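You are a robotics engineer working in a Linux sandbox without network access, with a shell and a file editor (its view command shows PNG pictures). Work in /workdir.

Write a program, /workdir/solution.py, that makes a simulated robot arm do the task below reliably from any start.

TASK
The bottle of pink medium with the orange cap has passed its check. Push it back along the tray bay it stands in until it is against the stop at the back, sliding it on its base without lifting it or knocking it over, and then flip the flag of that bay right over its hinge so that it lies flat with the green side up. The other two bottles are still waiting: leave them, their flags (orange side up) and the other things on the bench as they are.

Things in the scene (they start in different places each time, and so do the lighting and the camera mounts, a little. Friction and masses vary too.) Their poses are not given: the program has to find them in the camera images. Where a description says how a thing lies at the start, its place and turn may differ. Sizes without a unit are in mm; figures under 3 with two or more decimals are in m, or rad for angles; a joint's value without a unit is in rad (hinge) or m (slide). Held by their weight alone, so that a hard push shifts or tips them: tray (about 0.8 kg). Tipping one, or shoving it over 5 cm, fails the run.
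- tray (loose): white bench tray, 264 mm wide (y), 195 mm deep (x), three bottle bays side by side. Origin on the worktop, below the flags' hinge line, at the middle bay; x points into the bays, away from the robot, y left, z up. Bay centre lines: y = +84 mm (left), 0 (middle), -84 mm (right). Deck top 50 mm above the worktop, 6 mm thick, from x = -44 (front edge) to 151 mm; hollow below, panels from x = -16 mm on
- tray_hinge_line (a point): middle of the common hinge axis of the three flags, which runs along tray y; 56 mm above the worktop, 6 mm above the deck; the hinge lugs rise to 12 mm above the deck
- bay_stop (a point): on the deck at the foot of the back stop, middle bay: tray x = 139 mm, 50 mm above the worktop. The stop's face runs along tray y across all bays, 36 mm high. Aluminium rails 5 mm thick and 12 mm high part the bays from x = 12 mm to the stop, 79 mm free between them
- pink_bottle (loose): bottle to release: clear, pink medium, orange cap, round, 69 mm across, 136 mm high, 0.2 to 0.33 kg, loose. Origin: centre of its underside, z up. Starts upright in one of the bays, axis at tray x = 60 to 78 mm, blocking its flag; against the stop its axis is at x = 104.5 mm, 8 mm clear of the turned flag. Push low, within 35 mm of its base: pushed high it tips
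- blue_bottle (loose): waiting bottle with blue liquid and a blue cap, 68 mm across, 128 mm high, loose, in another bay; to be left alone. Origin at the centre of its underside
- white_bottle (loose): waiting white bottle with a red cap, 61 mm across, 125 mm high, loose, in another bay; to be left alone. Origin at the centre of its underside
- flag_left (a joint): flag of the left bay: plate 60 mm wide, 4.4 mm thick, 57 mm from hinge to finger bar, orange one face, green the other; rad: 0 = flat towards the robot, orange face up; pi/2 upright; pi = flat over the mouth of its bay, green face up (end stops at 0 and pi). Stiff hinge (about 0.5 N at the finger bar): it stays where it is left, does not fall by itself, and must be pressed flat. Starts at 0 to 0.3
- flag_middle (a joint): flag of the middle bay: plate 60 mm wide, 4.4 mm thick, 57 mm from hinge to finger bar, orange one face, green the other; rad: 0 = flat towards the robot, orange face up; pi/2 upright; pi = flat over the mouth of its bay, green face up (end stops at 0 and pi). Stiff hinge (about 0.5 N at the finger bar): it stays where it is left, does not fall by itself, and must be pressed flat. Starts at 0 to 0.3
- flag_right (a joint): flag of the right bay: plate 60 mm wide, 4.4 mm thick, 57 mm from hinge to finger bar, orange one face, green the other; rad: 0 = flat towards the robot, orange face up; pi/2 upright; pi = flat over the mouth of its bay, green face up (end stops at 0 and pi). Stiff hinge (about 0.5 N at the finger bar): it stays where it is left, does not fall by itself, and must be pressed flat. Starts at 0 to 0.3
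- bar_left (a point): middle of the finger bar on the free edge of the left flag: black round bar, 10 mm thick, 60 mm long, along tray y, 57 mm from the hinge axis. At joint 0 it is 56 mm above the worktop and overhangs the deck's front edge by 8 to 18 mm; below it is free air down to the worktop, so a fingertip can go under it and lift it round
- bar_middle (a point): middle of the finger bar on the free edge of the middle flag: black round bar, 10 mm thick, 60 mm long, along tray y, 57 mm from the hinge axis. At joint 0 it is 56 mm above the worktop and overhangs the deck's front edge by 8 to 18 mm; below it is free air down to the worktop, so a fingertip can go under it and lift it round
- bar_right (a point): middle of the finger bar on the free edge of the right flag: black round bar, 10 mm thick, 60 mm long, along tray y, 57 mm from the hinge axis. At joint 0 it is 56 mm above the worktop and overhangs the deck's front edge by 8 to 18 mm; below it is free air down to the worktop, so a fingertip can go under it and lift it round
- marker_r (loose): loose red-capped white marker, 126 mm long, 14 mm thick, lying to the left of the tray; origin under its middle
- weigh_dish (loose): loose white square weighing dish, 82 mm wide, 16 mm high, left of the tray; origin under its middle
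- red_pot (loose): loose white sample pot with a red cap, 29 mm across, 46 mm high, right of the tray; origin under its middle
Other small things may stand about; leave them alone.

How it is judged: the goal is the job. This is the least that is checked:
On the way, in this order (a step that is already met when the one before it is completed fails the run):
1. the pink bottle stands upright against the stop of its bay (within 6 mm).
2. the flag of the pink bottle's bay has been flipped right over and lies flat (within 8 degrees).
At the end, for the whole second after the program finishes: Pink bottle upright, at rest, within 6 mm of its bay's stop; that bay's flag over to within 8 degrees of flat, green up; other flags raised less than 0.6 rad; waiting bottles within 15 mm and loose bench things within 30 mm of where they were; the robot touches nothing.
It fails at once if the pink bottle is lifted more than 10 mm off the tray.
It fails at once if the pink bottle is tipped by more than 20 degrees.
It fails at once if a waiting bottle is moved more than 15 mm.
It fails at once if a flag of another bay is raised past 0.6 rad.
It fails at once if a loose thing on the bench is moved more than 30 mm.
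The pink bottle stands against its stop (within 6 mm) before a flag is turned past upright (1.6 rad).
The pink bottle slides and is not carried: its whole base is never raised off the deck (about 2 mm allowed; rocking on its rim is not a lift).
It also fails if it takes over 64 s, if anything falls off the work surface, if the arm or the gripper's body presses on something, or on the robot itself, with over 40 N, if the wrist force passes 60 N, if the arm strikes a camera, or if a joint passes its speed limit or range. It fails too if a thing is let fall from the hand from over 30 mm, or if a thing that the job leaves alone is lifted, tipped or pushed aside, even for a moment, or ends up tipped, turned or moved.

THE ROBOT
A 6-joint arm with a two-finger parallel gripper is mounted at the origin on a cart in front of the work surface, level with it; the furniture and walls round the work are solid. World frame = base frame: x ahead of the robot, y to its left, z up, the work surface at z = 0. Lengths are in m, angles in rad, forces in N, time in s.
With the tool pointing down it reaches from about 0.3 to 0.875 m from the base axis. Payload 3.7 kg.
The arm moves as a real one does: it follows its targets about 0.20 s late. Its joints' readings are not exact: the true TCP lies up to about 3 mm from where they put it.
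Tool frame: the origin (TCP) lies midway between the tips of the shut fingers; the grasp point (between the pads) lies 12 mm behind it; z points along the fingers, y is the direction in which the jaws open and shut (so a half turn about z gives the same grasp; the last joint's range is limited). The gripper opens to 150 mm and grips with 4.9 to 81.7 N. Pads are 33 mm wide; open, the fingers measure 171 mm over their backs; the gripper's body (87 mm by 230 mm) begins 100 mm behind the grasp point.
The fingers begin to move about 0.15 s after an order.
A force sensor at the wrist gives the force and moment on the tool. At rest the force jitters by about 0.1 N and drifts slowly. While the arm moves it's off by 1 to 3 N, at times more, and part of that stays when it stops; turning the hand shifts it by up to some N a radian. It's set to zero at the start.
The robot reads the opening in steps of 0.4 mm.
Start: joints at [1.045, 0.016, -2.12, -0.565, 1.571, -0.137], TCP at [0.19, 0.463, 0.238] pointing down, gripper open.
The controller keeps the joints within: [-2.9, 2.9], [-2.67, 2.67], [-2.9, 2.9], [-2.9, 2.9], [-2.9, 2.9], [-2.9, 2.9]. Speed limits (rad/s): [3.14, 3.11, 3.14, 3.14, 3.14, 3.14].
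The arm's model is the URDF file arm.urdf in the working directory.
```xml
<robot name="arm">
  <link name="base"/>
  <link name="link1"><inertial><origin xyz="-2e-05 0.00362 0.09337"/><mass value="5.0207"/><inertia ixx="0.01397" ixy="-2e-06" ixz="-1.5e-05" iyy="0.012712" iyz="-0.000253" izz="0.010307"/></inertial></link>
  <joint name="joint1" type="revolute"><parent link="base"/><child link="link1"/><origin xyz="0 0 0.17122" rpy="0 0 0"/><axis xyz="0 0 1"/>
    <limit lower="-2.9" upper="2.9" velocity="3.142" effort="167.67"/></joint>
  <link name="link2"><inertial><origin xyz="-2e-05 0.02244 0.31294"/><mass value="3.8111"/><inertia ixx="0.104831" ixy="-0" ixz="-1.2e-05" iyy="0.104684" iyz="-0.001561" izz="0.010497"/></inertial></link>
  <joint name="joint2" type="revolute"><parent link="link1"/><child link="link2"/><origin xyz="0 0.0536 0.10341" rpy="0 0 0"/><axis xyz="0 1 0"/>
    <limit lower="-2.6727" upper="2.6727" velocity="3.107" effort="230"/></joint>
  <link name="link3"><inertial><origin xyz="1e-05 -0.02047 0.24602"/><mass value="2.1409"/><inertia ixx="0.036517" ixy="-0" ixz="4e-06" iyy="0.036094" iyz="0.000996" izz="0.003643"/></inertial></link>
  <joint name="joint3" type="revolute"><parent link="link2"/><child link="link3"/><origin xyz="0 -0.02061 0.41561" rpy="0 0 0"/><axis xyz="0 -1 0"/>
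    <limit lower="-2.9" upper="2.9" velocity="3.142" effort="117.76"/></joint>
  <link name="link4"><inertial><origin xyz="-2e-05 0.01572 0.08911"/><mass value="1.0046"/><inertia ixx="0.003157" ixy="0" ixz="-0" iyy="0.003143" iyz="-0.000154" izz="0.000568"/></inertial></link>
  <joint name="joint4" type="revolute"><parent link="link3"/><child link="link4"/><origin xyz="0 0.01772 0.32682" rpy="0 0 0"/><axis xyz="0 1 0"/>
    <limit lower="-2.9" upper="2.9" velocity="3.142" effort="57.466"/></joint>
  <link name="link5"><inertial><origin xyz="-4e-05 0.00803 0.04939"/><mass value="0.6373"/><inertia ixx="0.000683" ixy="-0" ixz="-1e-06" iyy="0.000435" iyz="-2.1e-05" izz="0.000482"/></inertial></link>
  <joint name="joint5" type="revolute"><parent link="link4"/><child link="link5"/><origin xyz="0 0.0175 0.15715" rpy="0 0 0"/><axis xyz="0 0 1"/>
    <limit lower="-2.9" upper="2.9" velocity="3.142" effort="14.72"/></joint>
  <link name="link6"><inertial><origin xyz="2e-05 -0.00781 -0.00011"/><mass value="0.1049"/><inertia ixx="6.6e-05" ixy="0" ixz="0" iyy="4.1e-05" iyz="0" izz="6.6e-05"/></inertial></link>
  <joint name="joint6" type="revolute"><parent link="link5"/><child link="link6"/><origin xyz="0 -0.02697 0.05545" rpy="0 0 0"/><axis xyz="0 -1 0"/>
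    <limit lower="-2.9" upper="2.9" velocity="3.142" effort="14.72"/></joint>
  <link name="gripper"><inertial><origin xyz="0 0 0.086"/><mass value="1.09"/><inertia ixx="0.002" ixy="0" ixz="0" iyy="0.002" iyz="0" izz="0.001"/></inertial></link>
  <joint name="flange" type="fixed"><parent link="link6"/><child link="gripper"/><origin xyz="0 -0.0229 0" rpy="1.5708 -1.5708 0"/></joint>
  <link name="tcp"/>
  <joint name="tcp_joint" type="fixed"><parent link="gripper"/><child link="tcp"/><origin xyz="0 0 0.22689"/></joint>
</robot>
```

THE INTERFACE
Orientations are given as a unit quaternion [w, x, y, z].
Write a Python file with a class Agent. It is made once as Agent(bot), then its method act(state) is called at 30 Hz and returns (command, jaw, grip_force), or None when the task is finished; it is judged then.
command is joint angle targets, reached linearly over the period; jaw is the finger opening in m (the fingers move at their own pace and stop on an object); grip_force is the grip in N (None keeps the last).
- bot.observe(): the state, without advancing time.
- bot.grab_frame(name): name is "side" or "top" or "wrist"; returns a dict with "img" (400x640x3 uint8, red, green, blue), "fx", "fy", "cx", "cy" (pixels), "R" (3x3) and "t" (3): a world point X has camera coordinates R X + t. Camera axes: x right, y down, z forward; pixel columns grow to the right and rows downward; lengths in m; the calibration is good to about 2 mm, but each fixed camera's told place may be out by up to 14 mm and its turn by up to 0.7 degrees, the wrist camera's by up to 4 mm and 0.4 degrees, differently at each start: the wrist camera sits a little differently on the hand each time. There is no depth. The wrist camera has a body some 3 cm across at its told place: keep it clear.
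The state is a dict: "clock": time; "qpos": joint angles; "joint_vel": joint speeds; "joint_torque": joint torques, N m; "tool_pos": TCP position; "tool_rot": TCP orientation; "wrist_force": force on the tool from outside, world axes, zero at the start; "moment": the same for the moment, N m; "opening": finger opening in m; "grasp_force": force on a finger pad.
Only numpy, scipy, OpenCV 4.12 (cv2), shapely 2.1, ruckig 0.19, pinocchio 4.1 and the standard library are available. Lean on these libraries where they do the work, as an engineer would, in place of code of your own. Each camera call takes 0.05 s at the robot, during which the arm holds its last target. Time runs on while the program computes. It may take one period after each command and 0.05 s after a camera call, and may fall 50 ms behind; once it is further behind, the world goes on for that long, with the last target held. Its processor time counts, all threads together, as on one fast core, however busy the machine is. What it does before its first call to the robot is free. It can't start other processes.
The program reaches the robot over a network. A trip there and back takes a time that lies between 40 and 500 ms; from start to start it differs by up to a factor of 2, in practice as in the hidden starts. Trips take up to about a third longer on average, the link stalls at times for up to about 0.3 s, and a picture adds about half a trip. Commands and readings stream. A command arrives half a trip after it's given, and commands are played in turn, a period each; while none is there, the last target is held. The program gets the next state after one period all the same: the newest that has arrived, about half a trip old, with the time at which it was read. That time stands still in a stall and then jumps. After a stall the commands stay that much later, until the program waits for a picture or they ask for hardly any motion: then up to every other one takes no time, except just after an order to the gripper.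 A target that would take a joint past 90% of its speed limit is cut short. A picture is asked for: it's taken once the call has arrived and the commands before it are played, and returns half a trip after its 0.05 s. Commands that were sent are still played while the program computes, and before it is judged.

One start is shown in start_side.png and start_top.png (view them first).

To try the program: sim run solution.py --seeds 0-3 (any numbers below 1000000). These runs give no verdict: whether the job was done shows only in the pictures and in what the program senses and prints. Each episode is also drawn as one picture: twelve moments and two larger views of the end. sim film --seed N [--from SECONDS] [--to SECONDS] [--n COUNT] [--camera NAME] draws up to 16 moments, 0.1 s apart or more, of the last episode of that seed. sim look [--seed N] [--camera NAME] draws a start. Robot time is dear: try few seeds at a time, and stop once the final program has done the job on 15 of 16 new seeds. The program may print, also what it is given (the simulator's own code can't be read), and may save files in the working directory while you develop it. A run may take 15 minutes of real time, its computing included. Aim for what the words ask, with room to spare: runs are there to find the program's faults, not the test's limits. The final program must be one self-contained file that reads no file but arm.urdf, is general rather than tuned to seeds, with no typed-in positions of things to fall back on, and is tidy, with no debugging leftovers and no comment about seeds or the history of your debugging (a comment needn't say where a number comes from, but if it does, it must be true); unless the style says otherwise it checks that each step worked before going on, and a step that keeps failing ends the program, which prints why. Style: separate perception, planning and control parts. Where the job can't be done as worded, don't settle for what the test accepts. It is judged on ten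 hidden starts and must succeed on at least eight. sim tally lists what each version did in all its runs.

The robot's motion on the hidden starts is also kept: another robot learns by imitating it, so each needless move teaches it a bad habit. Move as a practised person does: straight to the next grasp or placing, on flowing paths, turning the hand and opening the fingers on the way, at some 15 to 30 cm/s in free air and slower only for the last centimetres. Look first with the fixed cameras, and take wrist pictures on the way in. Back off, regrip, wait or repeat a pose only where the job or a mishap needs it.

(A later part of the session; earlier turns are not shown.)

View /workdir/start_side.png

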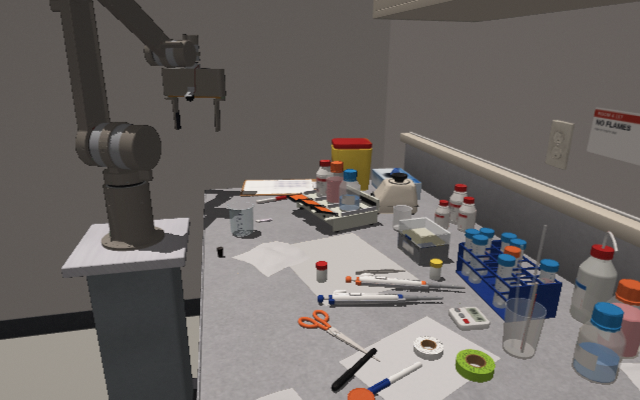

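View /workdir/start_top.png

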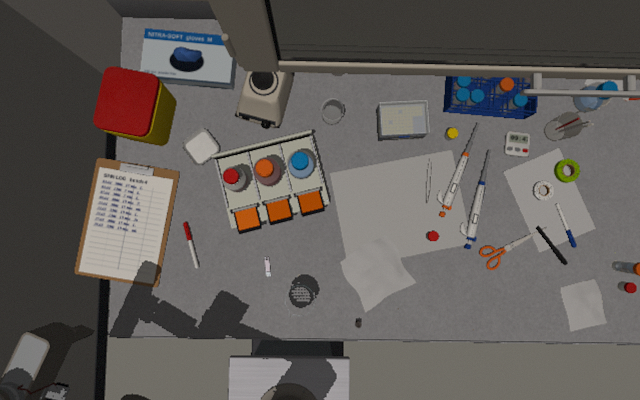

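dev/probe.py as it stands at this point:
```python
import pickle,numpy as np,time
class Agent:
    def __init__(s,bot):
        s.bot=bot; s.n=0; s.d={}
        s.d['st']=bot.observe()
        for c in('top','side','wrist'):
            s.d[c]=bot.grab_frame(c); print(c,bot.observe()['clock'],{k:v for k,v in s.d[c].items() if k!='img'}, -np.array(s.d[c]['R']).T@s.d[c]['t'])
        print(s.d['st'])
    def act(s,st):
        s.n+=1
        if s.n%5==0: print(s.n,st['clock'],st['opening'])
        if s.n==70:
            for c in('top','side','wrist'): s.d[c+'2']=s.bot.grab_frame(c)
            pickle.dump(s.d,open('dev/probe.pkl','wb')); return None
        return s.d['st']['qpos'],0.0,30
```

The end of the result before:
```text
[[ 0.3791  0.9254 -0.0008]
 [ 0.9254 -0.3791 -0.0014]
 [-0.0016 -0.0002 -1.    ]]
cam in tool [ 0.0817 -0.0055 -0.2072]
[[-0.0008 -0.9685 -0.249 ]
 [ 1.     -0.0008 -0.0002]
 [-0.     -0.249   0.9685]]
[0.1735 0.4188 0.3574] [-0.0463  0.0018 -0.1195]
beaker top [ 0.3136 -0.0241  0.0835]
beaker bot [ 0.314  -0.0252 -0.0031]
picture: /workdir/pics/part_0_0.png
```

```bash
cd /workdir; cat > dev/p2.py <<'E'
import pickle,itertools,numpy as np,cv2,pinocchio as pin
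from scipy.spatial.transform import Rotation as Ro, Slerp
def bp(c,uv,z):
    o=-c['R'].T@c['t'];r=np.c_[(uv[:,0]-c['cx'])/c['fx'],(uv[:,1]-c['cy'])/c['fy'],np.ones(len(uv))]@c['R'];return o+r*((z-o[2])/r[:,2:])
def coarse(f):
    h=cv2.cvtColor(f['img'],cv2.COLOR_RGB2HSV);m=cv2.inRange(h,(7,130,50),(26,255,255))
    n,l,s,c=cv2.connectedComponentsWithStats(m);c=c[1:][(s[1:,4]>200)&(s[1:,4]<550)];P=bp(f,c,.06)[:,:2]
    e,a,b,c=min((np.linalg.norm(P[a]+P[c]-2*P[b])+abs(np.linalg.norm(P[a]-P[c])-.168),a,b,c) for a,b,c in itertools.permutations(range(len(P)),3) if P[a,1]>P[c,1])
    y=(P[a]-P[c])/np.linalg.norm(P[a]-P[c]);x=np.array([y[1],-y[0]]);print(e,P[b],x);return P[b]+.028*x,np.arctan2(x[1],x[0])
class Agent:
    def __init__(s,bot):
        s.m=pin.buildModelFromUrdf('arm.urdf');s.dd=s.m.createData();s.f=s.m.getFrameId('tcp');s.bot=bot;s.g=s.run();s.log=[]
    def ik(s,q,R,p):
        for i in range(5):
            J=pin.computeFrameJacobian(s.m,s.dd,q,s.f);pin.framesForwardKinematics(s.m,s.dd,q)
            q=q+np.linalg.solve(J,pin.log6(s.dd.oMf[s.f].actInv(pin.SE3(R,p))).vector)
        return q
    def run(s):
        d={'st':s.st};q=s.st['qpos'];p0=s.st['tool_pos'];r0=Ro.from_quat(s.st['tool_rot'],scalar_first=True)
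        for c in('top','wrist'):d[c]=s.bot.grab_frame(c)
        o,yaw=coarse(d['top']);Z=Ro.from_euler('z',yaw);k=int(abs(yaw)*1e4)
        r1=Z*Ro.from_euler('y',-30,degrees=True)*Ro.from_euler('x',np.pi);p1=np.r_[o,0]+Z.apply([-.1,.084*(k%3-1),.125]);S=Slerp([0,1],Ro.concatenate([r0,r1]))
        for t in np.linspace(0,1,70):
            u=t*t*(3-2*t);s.p=p0+u*(p1-p0);q=s.ik(q,S(u).as_matrix(),s.p);yield q
        d['w1']=s.bot.grab_frame('wrist')
        for i in range(18):yield q
        d['w2']=s.bot.grab_frame('wrist');d['st2']=s.bot.observe();d['log']=s.log
        pickle.dump(d,open(f'dev/v_{k}.pkl','wb'));print(k)
    def act(s,st):
        s.st=st;q=next(s.g,None)
        if q is None:return None
        s.log.append((st,s.p,q));return q,0.,30
E
sim run dev/p2.py --seeds 1-4; python -c "
import cv2,numpy as np,glob,pickle
D=[pickle.load(open(f,'rb')) for f in sorted(glob.glob('dev/v_*'))]
cv2.imwrite('pics/m.png',np.vstack([np.hstack([d['w1']['img'],d['w2']['img']]) for d in D])[...,::-1])"
```

View /workdir/pics/m.png

```text
seed 1: ran (4.87 s)
  peaks (forces smoothed over 0.04 s; joint_speed as a share of its limit): {'wrist_N': 1.17, 'joint_speed': 0.62}
  printed:
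    0.0017367954203309885 [ 0.50859781 -0.01123846] [0.96271222 0.27052759]
    2739
seed 2: ran (4.83 s)
  peaks (forces smoothed over 0.04 s; joint_speed as a share of its limit): {'wrist_N': 0.83, 'joint_speed': 0.67}
  printed:
    0.0026164399639180885 [ 0.55685731 -0.05843326] [0.99827886 0.05864574]
    586
seed 3: stopped at 2.33 s: the arm or the gripper's body pressed on something with over 40 N (2.33 s)
  peaks (forces smoothed over 0.04 s; joint_speed as a share of its limit): {'wrist_N': 15.14, 'joint_speed': 0.89}
  printed:
    0.002330859185630583 [ 0.51291379 -0.12723429] [0.99889317 0.04703648]
seed 4: stopped at 2.32 s: the arm or the gripper's body pressed on something with over 40 N (2.32 s)
  peaks (forces smoothed over 0.04 s; joint_speed as a share of its limit): {'wrist_N': 14.25, 'joint_speed': 0.88}
  printed:
    0.003270022422625496 [ 0.53506425 -0.06411982] [ 0.96462607 -0.26362196]
seed 1 drawn, picture: /workdir/pics/film_5_1.png
seed 2 drawn, picture: /workdir/pics/film_5_2.png
seed 3 drawn, picture: /workdir/pics/film_5_3.png
seed 4 drawn, picture: /workdir/pics/film_5_4.png
4 run
```

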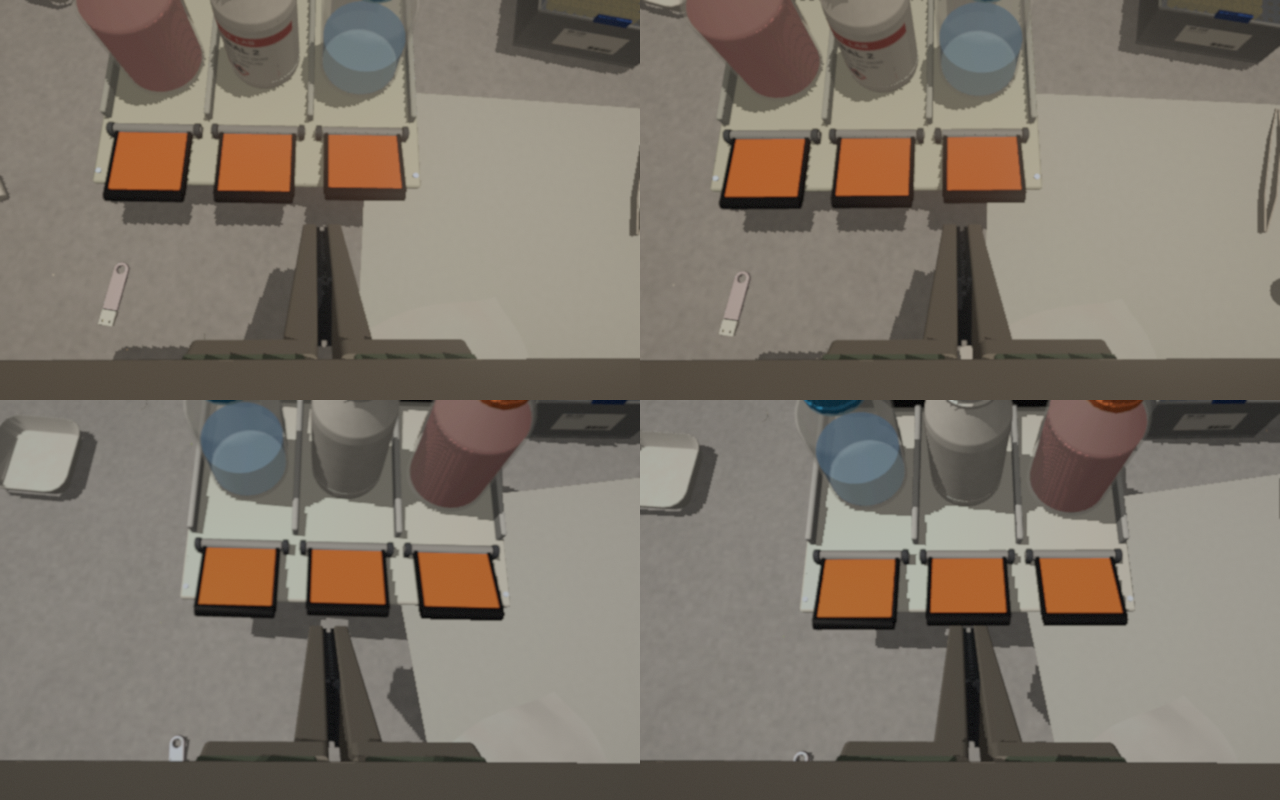

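View /workdir/pics/film_5_3.png

```bash
cd /workdir; python -c "
import cv2,numpy as np,glob,pickle
np.set_printoptions(precision=3,suppress=True,linewidth=200)
for f in sorted(glob.glob('dev/v_*')):
  d=pickle.load(open(f,'rb'))
  for st,p,q in d['log'][::3]: print(st['clock'],p,st['tool_pos'],q,st['qpos'],st['wrist_force'])
"; sim film --seed 3 --from 2.3 --to 2.33 --n 1 --camera side
```

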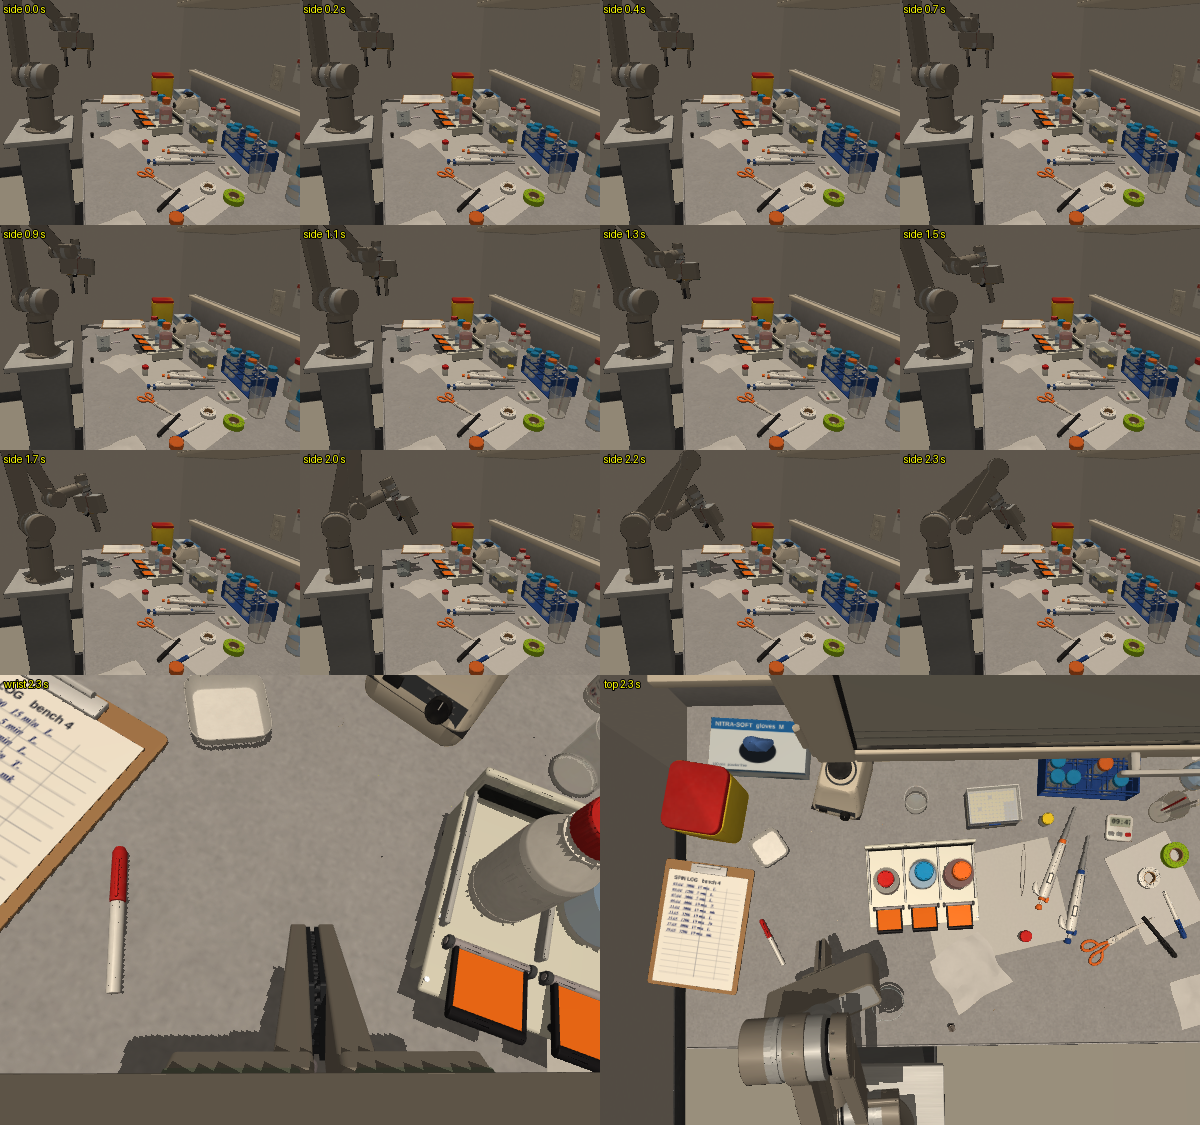

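```text
0.0 [0.189 0.462 0.238] [0.189 0.462 0.238] [ 1.045  0.016 -2.12  -0.564  1.571 -0.137] [ 1.045  0.016 -2.12  -0.564  1.571 -0.137] [0. 0. 0.]
0.3667 [0.191 0.459 0.237] [0.189 0.462 0.238] [ 1.04   0.011 -2.131 -0.572  1.57  -0.137] [ 1.045  0.016 -2.12  -0.564  1.571 -0.137] [ 0.221 -0.081 -0.034]
0.4667 [0.195 0.45  0.235] [0.189 0.462 0.238] [ 1.024 -0.005 -2.16  -0.593  1.567 -0.139] [ 1.045  0.016 -2.12  -0.564  1.571 -0.137] [-0.017  0.164  0.14 ]
0.5583 [0.202 0.435 0.233] [0.189 0.462 0.238] [ 0.998 -0.03  -2.205 -0.627  1.564 -0.143] [ 1.045  0.015 -2.122 -0.565  1.571 -0.137] [-0.04   0.674  0.464]
0.6667 [0.211 0.416 0.229] [0.191 0.457 0.237] [ 0.962 -0.061 -2.263 -0.671  1.559 -0.149] [ 1.037  0.007 -2.137 -0.577  1.57  -0.137] [-0.496  1.138 -0.361]
0.7667 [0.222 0.393 0.224] [0.196 0.448 0.235] [ 0.914 -0.097 -2.331 -0.725  1.555 -0.161] [ 1.021 -0.009 -2.166 -0.599  1.567 -0.14 ] [-0.008  1.43  -0.3  ]
0.8667 [0.235 0.365 0.219] [0.203 0.434 0.232] [ 0.853 -0.135 -2.407 -0.789  1.553 -0.18 ] [ 0.995 -0.032 -2.21  -0.631  1.563 -0.144] [-0.478  0.988 -0.424]
0.9667 [0.25  0.335 0.213] [0.212 0.415 0.229] [ 0.779 -0.171 -2.486 -0.861  1.553 -0.208] [ 0.958 -0.063 -2.266 -0.675  1.56  -0.151] [ 0.359  1.021 -0.127]
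1.0667 [0.265 0.302 0.206] [0.223 0.392 0.224] [ 0.689 -0.202 -2.567 -0.944  1.558 -0.246] [ 0.911 -0.097 -2.333 -0.728  1.556 -0.164] [-1.285  0.403  0.198]
1.1667 [0.282 0.267 0.2  ] [0.236 0.365 0.219] [ 0.584 -0.22  -2.648 -1.039  1.569 -0.297] [ 0.85  -0.134 -2.406 -0.79   1.554 -0.184] [-1.556  0.028 -1.199]
1.2667 [0.299 0.231 0.192] [0.251 0.336 0.213] [ 0.463 -0.218 -2.724 -1.151  1.589 -0.359] [ 0.776 -0.169 -2.484 -0.863  1.554 -0.212] [0.067 0.945 0.503]
1.3667 [0.317 0.194 0.185] [0.267 0.303 0.207] [ 0.329 -0.186 -2.796 -1.285  1.617 -0.43 ] [ 0.687 -0.197 -2.564 -0.946  1.56  -0.251] [0.458 0.902 1.213]
1.4667 [0.335 0.157 0.178] [0.284 0.269 0.2  ] [ 0.188 -0.114 -2.859 -1.447  1.654 -0.507] [ 0.583 -0.213 -2.643 -1.042  1.572 -0.301] [ 0.198  1.242 -1.063]
1.5667 [0.352 0.119 0.17 ] [0.301 0.233 0.193] [ 0.046  0.003 -2.913 -1.639  1.697 -0.583] [ 0.464 -0.21  -2.719 -1.156  1.592 -0.361] [-0.558  0.483 -0.545]
1.6667 [0.369 0.083 0.163] [0.318 0.198 0.186] [-0.089  0.156 -2.953 -1.847  1.743 -0.652] [ 0.337 -0.18  -2.788 -1.285  1.619 -0.428] [-2.106  1.38  -0.247]
1.7667 [0.386 0.048 0.156] [0.337 0.162 0.18 ] [-0.21   0.315 -2.974 -2.036  1.788 -0.71 ] [ 0.204 -0.112 -2.848 -1.442  1.653 -0.499] [-2.606  0.559 -0.616]
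1.8667 [0.402 0.016 0.15 ] [0.363 0.127 0.18 ] [-0.315  0.44  -2.971 -2.166  1.83  -0.754] [ 0.067 -0.003 -2.882 -1.625  1.694 -0.571] [-1.602  0.635  2.96 ]
1.9667 [ 0.416 -0.015  0.144] [0.394 0.088 0.18 ] [-0.401  0.522 -2.948 -2.23   1.867 -0.784] [-0.066  0.138 -2.894 -1.818  1.737 -0.638] [-0.33   1.556  1.076]
2.0667 [ 0.429 -0.042  0.139] [0.418 0.049 0.175] [-0.471  0.573 -2.915 -2.252  1.898 -0.803] [-0.187  0.283 -2.898 -1.99   1.78  -0.695] [-0.216  0.019  0.18 ]
2.1583 [ 0.44  -0.066  0.134] [0.43  0.016 0.165] [-0.525  0.606 -2.878 -2.252  1.924 -0.814] [-0.285  0.397 -2.899 -2.108  1.818 -0.737] [ 0.863  0.153 -0.971]
2.2667 [ 0.449 -0.085  0.13 ] [ 0.435 -0.017  0.153] [-0.565  0.63  -2.844 -2.246  1.944 -0.818] [-0.382  0.494 -2.9   -2.192  1.858 -0.773] [ 0.526 -0.781  0.381]
2.3667 [ 0.456 -0.099  0.127] [ 0.435 -0.04   0.143] [-0.593  0.646 -2.817 -2.238  1.958 -0.819] [-0.454  0.553 -2.897 -2.229  1.889 -0.794] [-0.889  0.096 -0.38 ]
2.4667 [ 0.461 -0.108  0.126] [ 0.44  -0.062  0.136] [-0.61   0.655 -2.799 -2.232  1.967 -0.819] [-0.511  0.592 -2.878 -2.241  1.916 -0.807] [-1.192 -0.933 -0.643]
2.5667 [ 0.462 -0.112  0.125] [ 0.448 -0.081  0.132] [-0.616  0.659 -2.793 -2.23   1.97  -0.818] [-0.554  0.619 -2.85  -2.242  1.936 -0.814] [-0.922 -0.146 -1.456]
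2.8417 [ 0.462 -0.112  0.125] [ 0.46  -0.108  0.126] [-0.616  0.659 -2.793 -2.23   1.97  -0.818] [-0.609  0.653 -2.8   -2.232  1.965 -0.818] [-0.891 -0.358 -0.416]
2.9417 [ 0.462 -0.112  0.125] [ 0.461 -0.11   0.126] [-0.616  0.659 -2.793 -2.23   1.97  -0.818] [-0.613  0.656 -2.796 -2.231  1.968 -0.818] [-1.612 -0.185 -0.254]
3.0417 [ 0.462 -0.112  0.125] [ 0.462 -0.111  0.126] [-0.616  0.659 -2.793 -2.23   1.97  -0.818] [-0.614  0.657 -2.795 -2.23   1.969 -0.818] [-1.336 -0.127 -0.503]
3.1417 [ 0.462 -0.112  0.125] [ 0.462 -0.111  0.125] [-0.616  0.659 -2.793 -2.23   1.97  -0.818] [-0.614  0.658 -2.794 -2.23   1.969 -0.818] [-1.219  0.056 -0.328]
3.2417 [ 0.462 -0.112  0.125] [ 0.462 -0.111  0.125] [-0.616  0.659 -2.793 -2.23   1.97  -0.818] [-0.615  0.658 -2.794 -2.23   1.97  -0.818] [-1.287  0.209 -0.202]
3.3417 [ 0.462 -0.112  0.125] [ 0.462 -0.111  0.125] [-0.616  0.659 -2.793 -2.23   1.97  -0.818] [-0.615  0.658 -2.793 -2.23   1.97  -0.818] [-1.276  0.235 -0.418]
0.0 [0.189 0.462 0.238] [0.189 0.462 0.238] [ 1.045  0.016 -2.12  -0.564  1.571 -0.137] [ 1.045  0.016 -2.12  -0.564  1.571 -0.137] [0. 0. 0.]
0.35 [0.191 0.459 0.237] [0.189 0.462 0.238] [ 1.04   0.011 -2.13  -0.572  1.57  -0.136] [ 1.045  0.016 -2.12  -0.564  1.571 -0.137] [ 0.061 -0.225 -0.037]
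0.4583 [0.196 0.451 0.235] [0.189 0.462 0.238] [ 1.025 -0.002 -2.156 -0.593  1.566 -0.133] [ 1.045  0.016 -2.12  -0.564  1.571 -0.137] [ 0.049  0.07  -0.155]
0.55 [0.203 0.438 0.233] [0.189 0.461 0.238] [ 1.001 -0.023 -2.198 -0.626  1.561 -0.13 ] [ 1.044  0.015 -2.123 -0.566  1.571 -0.137] [-0.201  0.443  0.432]
0.6583 [0.213 0.42  0.229] [0.192 0.457 0.237] [ 0.966 -0.049 -2.251 -0.67   1.554 -0.128] [ 1.036  0.007 -2.139 -0.579  1.568 -0.135] [-0.248  1.302  0.162]
0.75 [0.225 0.399 0.224] [0.197 0.448 0.235] [ 0.922 -0.079 -2.314 -0.725  1.547 -0.128] [ 1.02  -0.007 -2.166 -0.601  1.565 -0.133] [ 0.042  0.114 -0.23 ]
0.8583 [0.239 0.374 0.219] [0.206 0.434 0.232] [ 0.867 -0.109 -2.384 -0.791  1.54  -0.132] [ 0.992 -0.029 -2.211 -0.637  1.559 -0.13 ] [0.692 0.356 0.124]
0.9583 [0.255 0.346 0.213] [0.216 0.416 0.228] [ 0.8   -0.135 -2.458 -0.867  1.535 -0.141] [ 0.957 -0.055 -2.264 -0.683  1.553 -0.129] [-0.376  0.555  1.448]
1.05 [0.272 0.316 0.206] [0.227 0.396 0.224] [ 0.722 -0.154 -2.534 -0.956  1.532 -0.157] [ 0.916 -0.081 -2.321 -0.733  1.547 -0.129] [ 0.08  -0.345  0.253]
1.15 [0.29  0.284 0.2  ] [0.24  0.373 0.219] [ 0.632 -0.159 -2.61  -1.061  1.534 -0.18 ] [ 0.863 -0.108 -2.386 -0.795  1.541 -0.133] [-0.539 -0.397  1.495]
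1.25 [0.308 0.251 0.192] [0.256 0.346 0.213] [ 0.531 -0.144 -2.683 -1.186  1.542 -0.211] [ 0.798 -0.133 -2.457 -0.871  1.536 -0.143] [-0.341 -0.206 -0.621]
1.35 [0.327 0.217 0.185] [0.273 0.317 0.207] [ 0.421 -0.099 -2.752 -1.336  1.556 -0.247] [ 0.721 -0.15  -2.532 -0.96   1.534 -0.159] [-1.363 -0.176 -1.298]
1.4583 [0.347 0.183 0.178] [0.293 0.283 0.199] [ 0.306 -0.017 -2.815 -1.516  1.576 -0.287] [ 0.624 -0.153 -2.612 -1.075  1.536 -0.185] [ 0.626  0.696 -1.739]
1.5583 [0.366 0.149 0.17 ] [0.312 0.251 0.193] [ 0.19   0.105 -2.868 -1.724  1.602 -0.326] [ 0.523 -0.135 -2.684 -1.203  1.545 -0.215] [-0.282  1.203 -0.651]
1.65 [0.385 0.116 0.163] [0.33  0.22  0.187] [ 0.079  0.259 -2.909 -1.948  1.631 -0.361] [ 0.424 -0.092 -2.747 -1.343  1.558 -0.247] [-0.421  0.021 -0.096]
1.7583 [0.403 0.084 0.156] [0.351 0.183 0.179] [-0.024  0.419 -2.931 -2.156  1.662 -0.388] [ 0.302 -0.002 -2.813 -1.538  1.58  -0.288] [ 0.791 -1.754 -0.413]
1.85 [0.419 0.054 0.15 ] [0.369 0.152 0.172] [-0.115  0.555 -2.933 -2.316  1.691 -0.406] [ 0.198  0.108 -2.86  -1.724  1.602 -0.322] [-0.543 -0.15  -1.128]
1.9583 [0.435 0.026 0.144] [0.395 0.117 0.168] [-0.193  0.651 -2.917 -2.416  1.718 -0.416] [ 0.079  0.265 -2.888 -1.951  1.633 -0.357] [-1.116 -0.31   0.625]
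2.05 [0.449 0.001 0.139] [0.416 0.087 0.163] [-0.257  0.714 -2.89  -2.469  1.741 -0.419] [-0.014  0.401 -2.895 -2.126  1.659 -0.381] [ 0.788 -1.143  0.529]
2.1583 [ 0.461 -0.021  0.134] [0.433 0.053 0.155] [-0.308  0.755 -2.859 -2.493  1.759 -0.417] [-0.111  0.54  -2.898 -2.288  1.69  -0.401] [ 0.461 -0.283  0.119]
2.25 [ 0.471 -0.038  0.13 ] [0.441 0.028 0.146] [-0.346  0.781 -2.829 -2.501  1.774 -0.412] [-0.183  0.628 -2.898 -2.381  1.713 -0.41 ] [-1.391 -1.226 -0.072]
2.35 [ 0.479 -0.051  0.127] [0.449 0.004 0.139] [-0.373  0.798 -2.804 -2.503  1.784 -0.406] [-0.247  0.696 -2.885 -2.443  1.736 -0.414] [-0.378  0.191 -0.166]
2.45 [ 0.483 -0.06   0.126] [ 0.46  -0.018  0.135] [-0.39   0.808 -2.788 -2.502  1.79  -0.401] [-0.299  0.741 -2.86  -2.477  1.755 -0.414] [-0.694 -0.706 -0.405]
2.55 [ 0.485 -0.063  0.125] [ 0.469 -0.035  0.131] [-0.395  0.812 -2.782 -2.502  1.792 -0.4  ] [-0.339  0.771 -2.833 -2.492  1.769 -0.411] [-0.929 -0.954  0.244]
2.8083 [ 0.485 -0.063  0.125] [ 0.483 -0.059  0.126] [-0.395  0.812 -2.782 -2.502  1.792 -0.4  ] [-0.389  0.805 -2.79  -2.501  1.789 -0.402] [-0.525 -0.781 -0.432]
2.9083 [ 0.485 -0.063  0.125] [ 0.484 -0.061  0.126] [-0.395  0.812 -2.782 -2.502  1.792 -0.4  ] [-0.392  0.808 -2.786 -2.501  1.791 -0.4  ] [-0.69  -0.132 -0.552]
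3.0167 [ 0.485 -0.063  0.125] [ 0.485 -0.062  0.126] [-0.395  0.812 -2.782 -2.502  1.792 -0.4  ] [-0.393  0.81  -2.784 -2.502  1.791 -0.4  ] [-0.47  -0.305 -0.592]
3.1083 [ 0.485 -0.063  0.125] [ 0.485 -0.062  0.125] [-0.395  0.812 -2.782 -2.502  1.792 -0.4  ] [-0.394  0.81  -2.783 -2.502  1.792 -0.4  ] [-0.415 -0.397 -0.14 ]
3.2083 [ 0.485 -0.063  0.125] [ 0.485 -0.062  0.125] [-0.395  0.812 -2.782 -2.502  1.792 -0.4  ] [-0.394  0.811 -2.783 -2.502  1.792 -0.4  ] [-0.373 -0.551 -0.327]
3.3083 [ 0.485 -0.063  0.125] [ 0.485 -0.062  0.125] [-0.395  0.812 -2.782 -2.502  1.792 -0.4  ] [-0.395  0.811 -2.783 -2.502  1.792 -0.4  ] [-0.209 -0.59  -0.106]
picture: /workdir/pics/part_1_3.png
```

```bash
cd /workdir; cat > dev/c.py <<'E'
import sys;sys.path.insert(0,'dev')
from p2 import *
import glob
from scipy.optimize import least_squares
from scipy.signal import lsim
np.set_printoptions(precision=3,suppress=True,linewidth=200)
a=Agent(None);d=pickle.load(open('dev/v_586.pkl','rb'));st=d['st']
for P,x,k in(((.5129,-.1272),(.99889317,.04703648),0),((.535,-.0641),(.96462607,-.26362196),0)):
    yaw=np.arctan2(x[1],x[0]);k=int(abs(yaw)*1e4);o=np.array(P)+.028*np.array(x);Z=Ro.from_euler('z',yaw);q=st['qpos'];p0=st['tool_pos'];r0=Ro.from_quat(st['tool_rot'],scalar_first=True)
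    r1=Z*Ro.from_euler('y',-30,degrees=True)*Ro.from_euler('x',np.pi);p1=np.r_[o,0]+Z.apply([-.1,.084*(k%3-1),.125]);S=Slerp([0,1],Ro.concatenate([r0,r1]))
    for i,t in enumerate(np.linspace(0,1,70)):
        u=t*t*(3-2*t);q=a.ik(q,S(u).as_matrix(),p0+u*(p1-p0))
        if 44<i<58 and i%2:print(i,round(.27+i/30+.3,2),q)
print('tilt limit')
for z in(.02,.05,.075,.12):
  row=[]
  for x in(.40,.42,.45,.48,.52,.56):
    q=np.array([-.15,.5,-2.5,-1.5,1.57,0]);best=-1
    for th in range(0,41):
        for _ in range(3):q=a.ik(q,(Ro.from_euler('y',-th,degrees=True)*Ro.from_euler('x',np.pi)).as_matrix(),np.array([x,0,z]))
        if q[2]<-2.85 or q[3]<-2.45:break
        best=th
    row.append(best)
  print(z,row)
L=d['log'];tq=np.array([l[0]['clock'] for l in L[2:]]);y=np.array([l[0]['qpos'] for l in L[2:]]);u=np.array([l[2] for l in L]);tu=np.arange(len(u))/30
for j in(0,1,3,4,5):
    def f(p):
        o=lsim(([1],[p[2],p[1],1]),u[:,j]-u[0,j],tu)[1]+u[0,j];return np.interp(tq-p[0],tu,o)-y[:,j]
    r=least_squares(f,[.4,.15,.005],bounds=([0,0,1e-5],[1,1,1]));print(j,r.x.round(4).tolist(),r.fun.std())
im=d['w2']['img'][130:250,150:500,::-1];cv2.imwrite('pics/m.png',cv2.resize(im,None,fx=4,fy=4,interpolation=cv2.INTER_CUBIC))
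E
python dev/c.py
```

View /workdir/pics/m.png

```text
45 2.07 [ 0.02   0.656 -3.083 -2.548  1.642 -0.339]
47 2.14 [-0.049  7.334 -3.168 -9.328  1.663 -0.358]
49 2.2 [-0.112  7.308 -3.125 -9.273  1.684 -0.374]
51 2.27 [-0.168  7.417 -3.125 -9.395  1.704 -0.385]
53 2.34 [-0.219  7.691 -3.166 -9.722  1.721 -0.393]
55 2.4 [ -0.263   8.433  -3.354 -10.66    1.737  -0.398]
57 2.47 [-0.301  7.558 -3.094 -9.535  1.751 -0.401]
45 2.07 [-0.091  0.647 -3.096 -2.566  1.583 -0.237]
47 2.14 [-0.161 -6.47  -3.099  4.53   1.6   -0.247]
49 2.2 [-0.224  0.815 -3.057 -2.73   1.616 -0.252]
51 2.27 [ -0.268  11.29   -3.757 -13.921   1.626  -0.241]
53 2.34 [-44.749  -8.877  20.957  24.745  14.408 -50.918]
55 2.4 [-44.352  -5.212  22.1    22.13   14.221 -50.509]
57 2.47 [-44.386  -5.249  22.14   22.196  14.229 -50.501]
tilt limit
0.02 [9, 12, 15, 18, 23, 27]
0.05 [9, 14, 17, 21, 25, 29]
0.075 [10, 14, 19, 22, 26, 30]
0.12 [13, 16, 23, 26, 30, 34]
0 [0.3952, 0.1597, 0.0074] 0.0011085883296462382
1 [0.4583, 0.1013, 0.0006] 0.0011442897595047461
3 [0.4071, 0.1487, 0.0047] 0.0012642587908437174
4 [0.4455, 0.1148, 0.0] 0.0002581294624105361
5 [0.444, 0.1148, 0.0] 0.00021325085471159122
```

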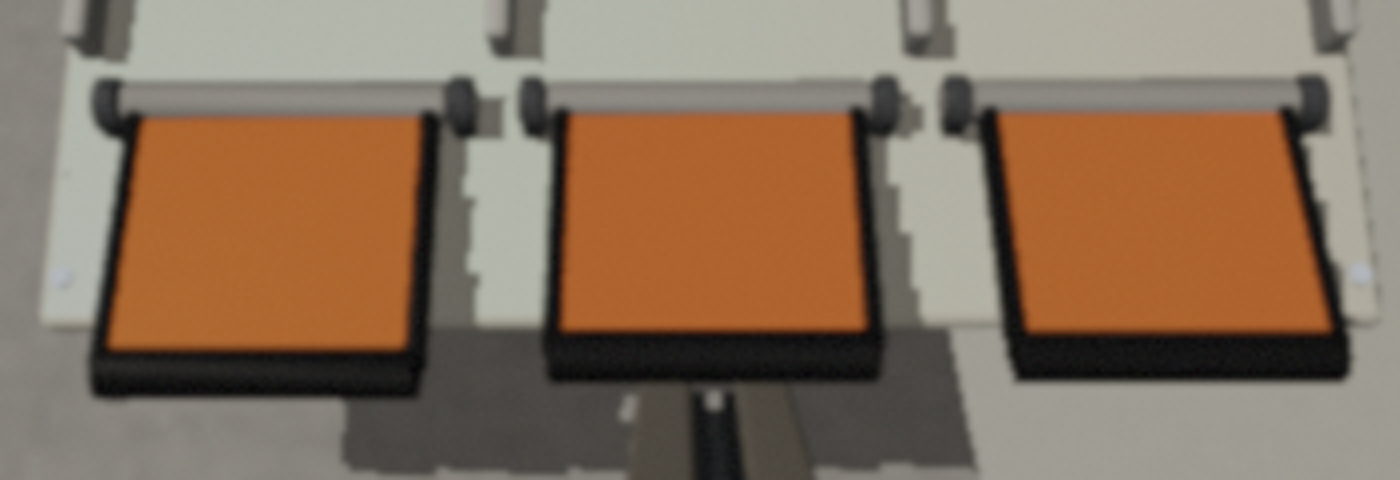

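```bash
cd /workdir; cat > solution.py <<'E'
"""Push the pink bottle back against its stop, then flip its bay's flag over to green.

Both jobs are done with the shut fingers, the hand leaning back so that its body stays clear of the
bottles. Paths are laid out for the "nose": the edge of the fingertips that faces the tray. The
opposite edge is the "heel". A hand pose is (x, y, z of the nose, yaw, tilt from the vertical).
"""
import itertools
from collections import deque
from dataclasses import dataclass

import cv2
import numpy as np
import pinocchio as pin
from scipy.interpolate import PchipInterpolator
from scipy.ndimage import gaussian_filter1d, map_coordinates
from scipy.optimize import least_squares
from scipy.spatial.transform import Rotation

cv2.setNumThreads(1)

PERIOD = 1 / 30

# Tray, in its own frame.
BAY_PITCH = 0.084
BAY_Y = BAY_PITCH * np.array([1.0, 0.0, -1.0])
BAY_NAMES = ("left", "middle", "right")
DECK_Z = 0.050
HINGE_Z = 0.056
STOP_X = 0.139
FLAG_LENGTH = 0.057
FLAG_HALF_THICKNESS = 0.0022
FLAG_START_ANGLE = 0.15
BAR_RADIUS = 0.005
FACE_SPAN = (0.0035, 0.0510)        # coloured part of a flag, measured from the hinge axis
FACE_HALF_WIDTH = 0.027

# Pink bottle.
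BOTTLE_RADIUS = 0.0345
BOTTLE_START_X = (0.060, 0.078)
BOTTLE_SIDE_PLAY = 0.005
CAP_Z = 0.178

# Fingers, in the tool frame.
FINGER_WIDTH = 0.033
PAD_X = (-0.0145, 0.0145)           # black face of a pad
PAD_Z = (-0.070, -0.007)


class TaskError(Exception):
    """A step cannot be done; the message says why."""


def yaw_matrix(yaw):
    return pin.utils.rotate("z", float(yaw))


@dataclass
class Tray:
    origin: np.ndarray
    yaw: float
    flags: np.ndarray

    def to_world(self, points):
        return np.asarray(points) @ yaw_matrix(self.yaw).T + self.origin

    def to_local(self, points):
        return (np.asarray(points) - self.origin) @ yaw_matrix(self.yaw)


# ---------------------------------------------------------------------------------- perception

class View:
    """A picture with its calibration. `fix` is a rotation vector and a shift in camera axes."""

    def __init__(self, frame, fix=np.zeros(6)):
        turn = pin.exp3(fix[:3])
        self.img = frame["img"]
        self.R = turn @ frame["R"]
        self.t = turn @ frame["t"] + fix[3:]
        self.focal = np.array([frame["fx"], frame["fy"]])
        self.centre = np.array([frame["cx"], frame["cy"]])
        self.eye = -self.R.T @ self.t

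    def project(self, points):
        local = points @ self.R.T + self.t
        return local[..., :2] / local[..., 2:] * self.focal + self.centre

    def on_level(self, pixels, z):
        rays = np.c_[(pixels - self.centre) / self.focal, np.ones(len(pixels))] @ self.R
        return self.eye + rays * (z - self.eye[2]) / rays[:, 2:]


def orange_mask(img):
    return cv2.inRange(cv2.cvtColor(img, cv2.COLOR_RGB2HSV), (7, 120, 45), (28, 255, 255))


def green_mask(img):
    return cv2.inRange(cv2.cvtColor(img, cv2.COLOR_RGB2HSV), (40, 80, 30), (90, 255, 255))


def fill_polygon(shape, corners):
    return cv2.fillConvexPoly(np.zeros(shape, np.uint8), np.round(corners).astype(np.int32), 255)


def find_tray(top):
    """Rough tray pose from overhead: three orange squares in a row, one bay apart."""
    _, _, stats, centres = cv2.connectedComponentsWithStats(orange_mask(top.img))
    reach = np.mean(FACE_SPAN)
    level = HINGE_Z + FLAG_HALF_THICKNESS + reach * np.sin(FLAG_START_ANGLE)
    pixel_area = (top.eye[2] - level) ** 2 / top.focal.prod()
    size = stats[:, cv2.CC_STAT_AREA] * pixel_area / (2 * FACE_HALF_WIDTH * np.ptp(FACE_SPAN))
    spots = top.on_level(centres[(size > 0.55) & (size < 1.5)], level)

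    def misfit(row):
        left, middle, right = row
        return (np.linalg.norm(left + right - 2 * middle)
                + abs(np.linalg.norm(left - right) - 2 * BAY_PITCH))

    row = min(itertools.combinations(spots[np.argsort(-spots[:, 1])], 3), key=misfit, default=None)
    if row is None or misfit(row) > 0.02:
        raise TaskError("the row of three orange flags is not in the top picture")
    across = row[0] - row[2]
    yaw = np.arctan2(-across[0], across[1])
    origin = np.mean(row, axis=0) + yaw_matrix(yaw) @ [reach, 0, -level]
    return Tray(origin, yaw, np.full(3, FLAG_START_ANGLE))


def find_pink_bottle(top, tray):
    """The bay under the orange cap, and the bottle's (x, y) in the tray."""
    pixels = np.argwhere(orange_mask(top.img))[:, ::-1]
    spots = tray.to_local(top.on_level(pixels, CAP_Z))[:, :2]
    caps = [spots[np.linalg.norm(spots - [np.mean(BOTTLE_START_X), y], axis=1) < 0.04] for y in BAY_Y]
    _, second, bay = np.argsort([len(cap) for cap in caps])
    if len(caps[bay]) < max(80, 2 * len(caps[second])):
        raise TaskError("no single orange cap stands out in the tray")
    x, y = caps[bay].mean(axis=0)
    side = np.clip(y - BAY_Y[bay], -BOTTLE_SIDE_PLAY, BOTTLE_SIDE_PLAY)
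    return bay, (np.clip(x, *BOTTLE_START_X), BAY_Y[bay] + side)


def outline_samples(quads):
    """Points along the sides of image quadrilaterals, with their inward normals."""
    sides = np.roll(quads, -1, axis=1) - quads
    normals = sides[..., ::-1] * [1, -1] / np.linalg.norm(sides, axis=2, keepdims=True)
    normals *= np.sign(np.sum(normals * (quads.mean(axis=1, keepdims=True) - quads), axis=2, keepdims=True))
    shares = np.linspace(0.12, 0.88, 14)[:, None]
    points = quads[:, :, None] + shares * sides[:, :, None]
    return points.reshape(-1, 2), np.repeat(normals.reshape(-1, 2), len(shares), axis=0)


def find_edges(channel, points, normals, reach):
    """Where the channel rises most steeply along each normal, and whether that is a clear edge."""
    steps = np.arange(-reach - 2, reach + 2.01, 0.25)
    probes = points[:, None] + steps[:, None] * normals[:, None]
    profiles = map_coordinates(channel, [probes[..., 1], probes[..., 0]], order=1, mode="nearest")
    slopes = gaussian_filter1d(profiles, 2.5, axis=1, order=1, mode="nearest")
    offsets, strength = steps[slopes.argmax(axis=1)], slopes.max(axis=1)
    clear = (np.abs(offsets) <= reach) & (strength > 0.25 * np.percentile(strength, 70))
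    return points + offsets[:, None] * normals, clear


def fit_outline(outline, guess, spread, passes, hidden=None):
    """Fit the parameters of outline(params) -> quadrilaterals to the edges of bright patches.

    `spread` is how far each parameter is expected to lie from its guess; `passes` lists (channel,
    search reach in pixels). Returns the parameters and the share of the outline that fits.
    """
    scaled = np.zeros(len(guess))
    for channel, reach in passes:
        edges, clear = find_edges(channel, *outline_samples(outline(guess + spread * scaled)), reach)
        if hidden is not None:
            clear &= map_coordinates(hidden, edges.T[::-1], order=0) == 0

        def residuals(trial):
            points, normals = outline_samples(outline(guess + spread * trial))
            return np.r_[np.sum((edges - points) * normals, axis=1)[clear], 0.5 * trial]

        result = least_squares(residuals, scaled, loss="soft_l1", f_scale=0.7, max_nfev=8)
        scaled = result.x
    fitting = np.abs(result.fun[:-len(guess)]) < 1.2
    return guess + spread * scaled, fitting.sum() / len(clear)


def face_corners(bay, angle, green):
    """Corners of a flag's green or orange face, in the tray frame."""
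    along = np.array([-np.cos(angle), 0, np.sin(angle)])
    outward = np.array([np.sin(angle), 0, np.cos(angle)]) * (-1 if green else 1)
    hinge = np.array([0, BAY_Y[bay], HINGE_Z]) + FLAG_HALF_THICKNESS * outward
    return (hinge + np.outer(np.repeat(FACE_SPAN, 2), along)
            + np.outer([-1, 1, 1, -1], [0, FACE_HALF_WIDTH, 0]))


class WristCamera:
    """Measures the tray relative to the fingers. The mount error is found from the open pads."""

    def __init__(self, frame, state):
        turn = Rotation.from_quat(state["tool_rot"], scalar_first=True).as_matrix()

        def in_world(points):
            return np.array(points) @ turn.T + state["tool_pos"]

        pads = in_world([[(PAD_X[i], side * state["opening"] / 2, PAD_Z[j])
                          for i, j in ((0, 0), (0, 1), (1, 1), (1, 0))] for side in (-1, 1)])
        grey = cv2.cvtColor(frame["img"], cv2.COLOR_RGB2GRAY).astype(np.float32)
        black = max(np.median(grey[fill_polygon(grey.shape, quad) > 0]) for quad in View(frame).project(pads))
        passes = [(-np.minimum(grey, 2.2 * black), 16), (-grey, 3)]
        self.fix, support = fit_outline(lambda fix: View(frame, fix).project(pads), np.zeros(6),
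                                        np.repeat([0.001, 0.003], 3), passes)
        if support < 0.6:
            print("finger pads not made out: using the wrist camera's calibration as told")
            self.fix = np.zeros(6)
        shut_fingers = in_world([(x, side * y, z) for x in (-0.02, 0.02) for side in (-1, 1)
                                 for y, z in ((0.013, 0.0), (0.018, -0.11))])
        pixels = View(frame, self.fix).project(shut_fingers).astype(np.float32)
        self.hidden = fill_polygon(grey.shape, cv2.convexHull(pixels))

    def align_tray(self, frame, tray):
        """Shift a rough tray pose so that its three orange faces lie on those in the picture."""
        view, margin = View(frame, self.fix), 80
        faces = tray.to_world([face_corners(bay, tray.flags[bay], False) for bay in range(3)])
        expected = np.max([fill_polygon(self.hidden.shape, quad) for quad in view.project(faces)], axis=0)
        x, y, width, height = cv2.boundingRect(expected)
        window = np.pad(orange_mask(view.img), margin)[y:y + height + 2 * margin, x:x + width + 2 * margin]
        overlap = cv2.matchTemplate(window, expected[y:y + height, x:x + width], cv2.TM_CCORR)
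        middle = faces.mean(axis=(0, 1))
        pixel = view.project(middle) + cv2.minMaxLoc(overlap)[3] - margin
        return Tray(tray.origin + view.on_level(pixel[None], middle[2])[0] - middle, tray.yaw, tray.flags)

    def rough_flag_angle(self, frame, tray, bay):
        """The angle, anywhere in its range, at which a flag best explains the coloured pixels."""
        view = View(frame, self.fix)
        angles = np.linspace(0, np.pi, 25)
        eye = tray.to_local(view.eye)
        greens = eye[0] * np.sin(angles) + (eye[2] - HINGE_Z) * np.cos(angles) < 0
        faces = [fill_polygon(self.hidden.shape, view.project(tray.to_world(face_corners(bay, *pose))))
                 & ~self.hidden for pose in zip(angles, greens)]
        colours = {False: orange_mask(view.img), True: green_mask(view.img)}
        scores = [2 * cv2.countNonZero(face & colours[green]) - cv2.countNonZero(face)
                  for face, green in zip(faces, greens)]
        return angles[np.argmax(scores)]

    def measure_tray(self, frame, tray):
        """Refine the tray's pose and its flags' angles on the edges of the coloured faces."""
        view = View(frame, self.fix)
        red, green, blue = cv2.split(view.img.astype(np.float32))
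        chroma = np.maximum(red, green) - np.minimum(red, blue)

        def unpack(params):
            return Tray(params[:3], params[3], params[4:])

        def outline(params):
            trial = unpack(params)
            return view.project(trial.to_world(
                [face_corners(bay, trial.flags[bay], tray.flags[bay] > np.pi / 2) for bay in range(3)]))

        params, support = fit_outline(outline, np.r_[tray.origin, tray.yaw, tray.flags],
                                      np.array([0.01, 0.01, 0.002, 0.05, 0.3, 0.3, 0.3]),
                                      [(chroma, 10), (chroma, 3)], self.hidden)
        if support < 0.45:
            raise TaskError("the flags cannot be made out in the wrist picture")
        return unpack(params)
E
cat > dev/cal.py <<'E'
import sys,glob,pickle,time;sys.path.insert(0,'.')
import solution as S
from solution import *
np.set_printoptions(precision=2,suppress=True,linewidth=200)
orig=S.fit_outline
def fo(outline,guess,spread,passes,hidden=None):
    t=time.time();p,s=orig(outline,guess,spread,passes,hidden);t=time.time()-t
    pts,n=outline_samples(outline(p));e,c=find_edges(passes[-1][0],pts,n,3);r=np.where(c,((e-pts)*n).sum(1),np.nan)
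    print('   sup %.2f t %.3f'%(s,t),np.nanmedian(r.reshape(-1,14),1));return p,s
S.fit_outline=fo
for f in ['dev/probe.pkl']+sorted(glob.glob('dev/v_*')):
    d=pickle.load(open(f,'rb'));w=WristCamera(d['wrist'],d['st']);print(f,'fix',w.fix*1e3,d['wrist']['fx'])
    st=d['st'];Rt=Rotation.from_quat(st['tool_rot'],scalar_first=True).as_matrix()
    print('  eye',1e3*Rt.T@(View(d['wrist']).eye-st['tool_pos']),1e3*Rt.T@(View(d['wrist'],w.fix).eye-st['tool_pos']))
    T=find_tray(View(d['top']));print('  ',T.origin*1e3,T.yaw,find_pink_bottle(View(d['top']),T))
    for k in('w1','w2'):
        if k in d:
            t=w.measure_tray(d[k],w.align_tray(d[k],T));print('  ',t.origin*1e3,t.yaw,t.flags)
            v=View(d[k],w.fix);im=cv2.resize(v.img[...,::-1],None,fx=4,fy=4,interpolation=cv2.INTER_CUBIC)
            def dots(P,c):
                for u in v.project(t.to_world(P)): cv2.circle(im,tuple(np.round(u*4+1.5).astype(int).tolist()),1,c,-1)
            dots([(-.044,y,.05) for y in np.linspace(-.132,.132,60)],(255,0,0))
            for b in range(3):
                a=t.flags[b]
                for y in(-.03,.03):
                    dots([(-.057*np.cos(a)+.005*np.cos(s),BAY_Y[b]+y,.056+.057*np.sin(a)+.005*np.sin(s)) for s in np.arange(0,6.3,.4)],(0,255,0))
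                dots([(0,BAY_Y[b]+y,.056) for y in np.linspace(-.035,.035,12)],(0,0,255))
            cv2.imwrite('pics/m.png',im[500:1000,600:2000])
E
python dev/cal.py
```

View /workdir/pics/m.png

```text
   sup 0.47 t 0.013 [-2.75 -2.12 -0.5  -0.5  -3.   -3.   -1.   -0.25]
finger pads not made out: using the wrist camera's calibration as told
dev/probe.pkl fix [0. 0. 0. 0. 0. 0.] 392.4059759746797
  eye [  81.66   -5.5  -207.2 ] [  81.66   -5.5  -207.2 ]
   [546.52 -73.56   0.  ] -0.30131823594338736 (np.int64(1), (np.float64(0.07195533444784215), np.float64(0.0013997744735648775)))
   sup 0.33 t 0.012 [-2.75 -1.75 -0.38 -0.75   nan -1.     nan   nan]
finger pads not made out: using the wrist camera's calibration as told
dev/v_2739.pkl fix [0. 0. 0. 0. 0. 0.] 392.4059759746797
  eye [  81.66   -5.49 -207.21] [  81.66   -5.49 -207.21]
   [535.11  -3.9    0.  ] 0.27524801506101665 (np.int64(0), (np.float64(0.06670434013046408), np.float64(0.08103746660296009)))
   sup 0.95 t 0.014 [ 0.   -0.5   0.   -1.25  0.   -0.5  -0.25 -0.75  0.   -1.    0.    0.  ]
   [539.91 -17.89   2.56] 0.278790808913263 [-0.01  0.03  0.2 ]
   sup 0.94 t 0.015 [ 0.   -0.38  0.   -1.25  0.   -0.5  -0.25 -0.75  0.   -1.   -0.12  0.  ]
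   [539.91 -17.93   2.44] 0.27791206911171423 [-0.01  0.03  0.2 ]
   sup 0.49 t 0.012 [-3.    0.   -0.5    nan -3.    0.25 -0.75   nan]
finger pads not made out: using the wrist camera's calibration as told
dev/v_586.pkl fix [0. 0. 0. 0. 0. 0.] 392.4059759746797
  eye [  81.66   -5.49 -207.2 ] [  81.66   -5.49 -207.2 ]
   [583.42 -56.82   0.  ] 0.058769428151215226 (np.int64(2), (np.float64(0.06959784111764503), np.float64(-0.08643612805775557)))
   sup 0.82 t 0.014 [ 0.   -0.13  0.   -1.5   0.   -1.    0.   -0.75  0.   -1.75  0.   -0.25]
   [568.09 -61.28   1.91] 0.06047575840972178 [0.09 0.24 0.21]
   sup 0.83 t 0.014 [ 0.   -0.13  0.   -1.38  0.   -1.   -0.25 -0.75  0.   -1.63  0.   -0.25]
   [567.9  -60.82   1.61] 0.06046645751905323 [0.08 0.24 0.22]
/workdir/dev/cal.py:9: RuntimeWarning: All-NaN slice encountered
  print('   sup %.2f t %.3f'%(s,t),np.nanmedian(r.reshape(-1,14),1));return p,s
```

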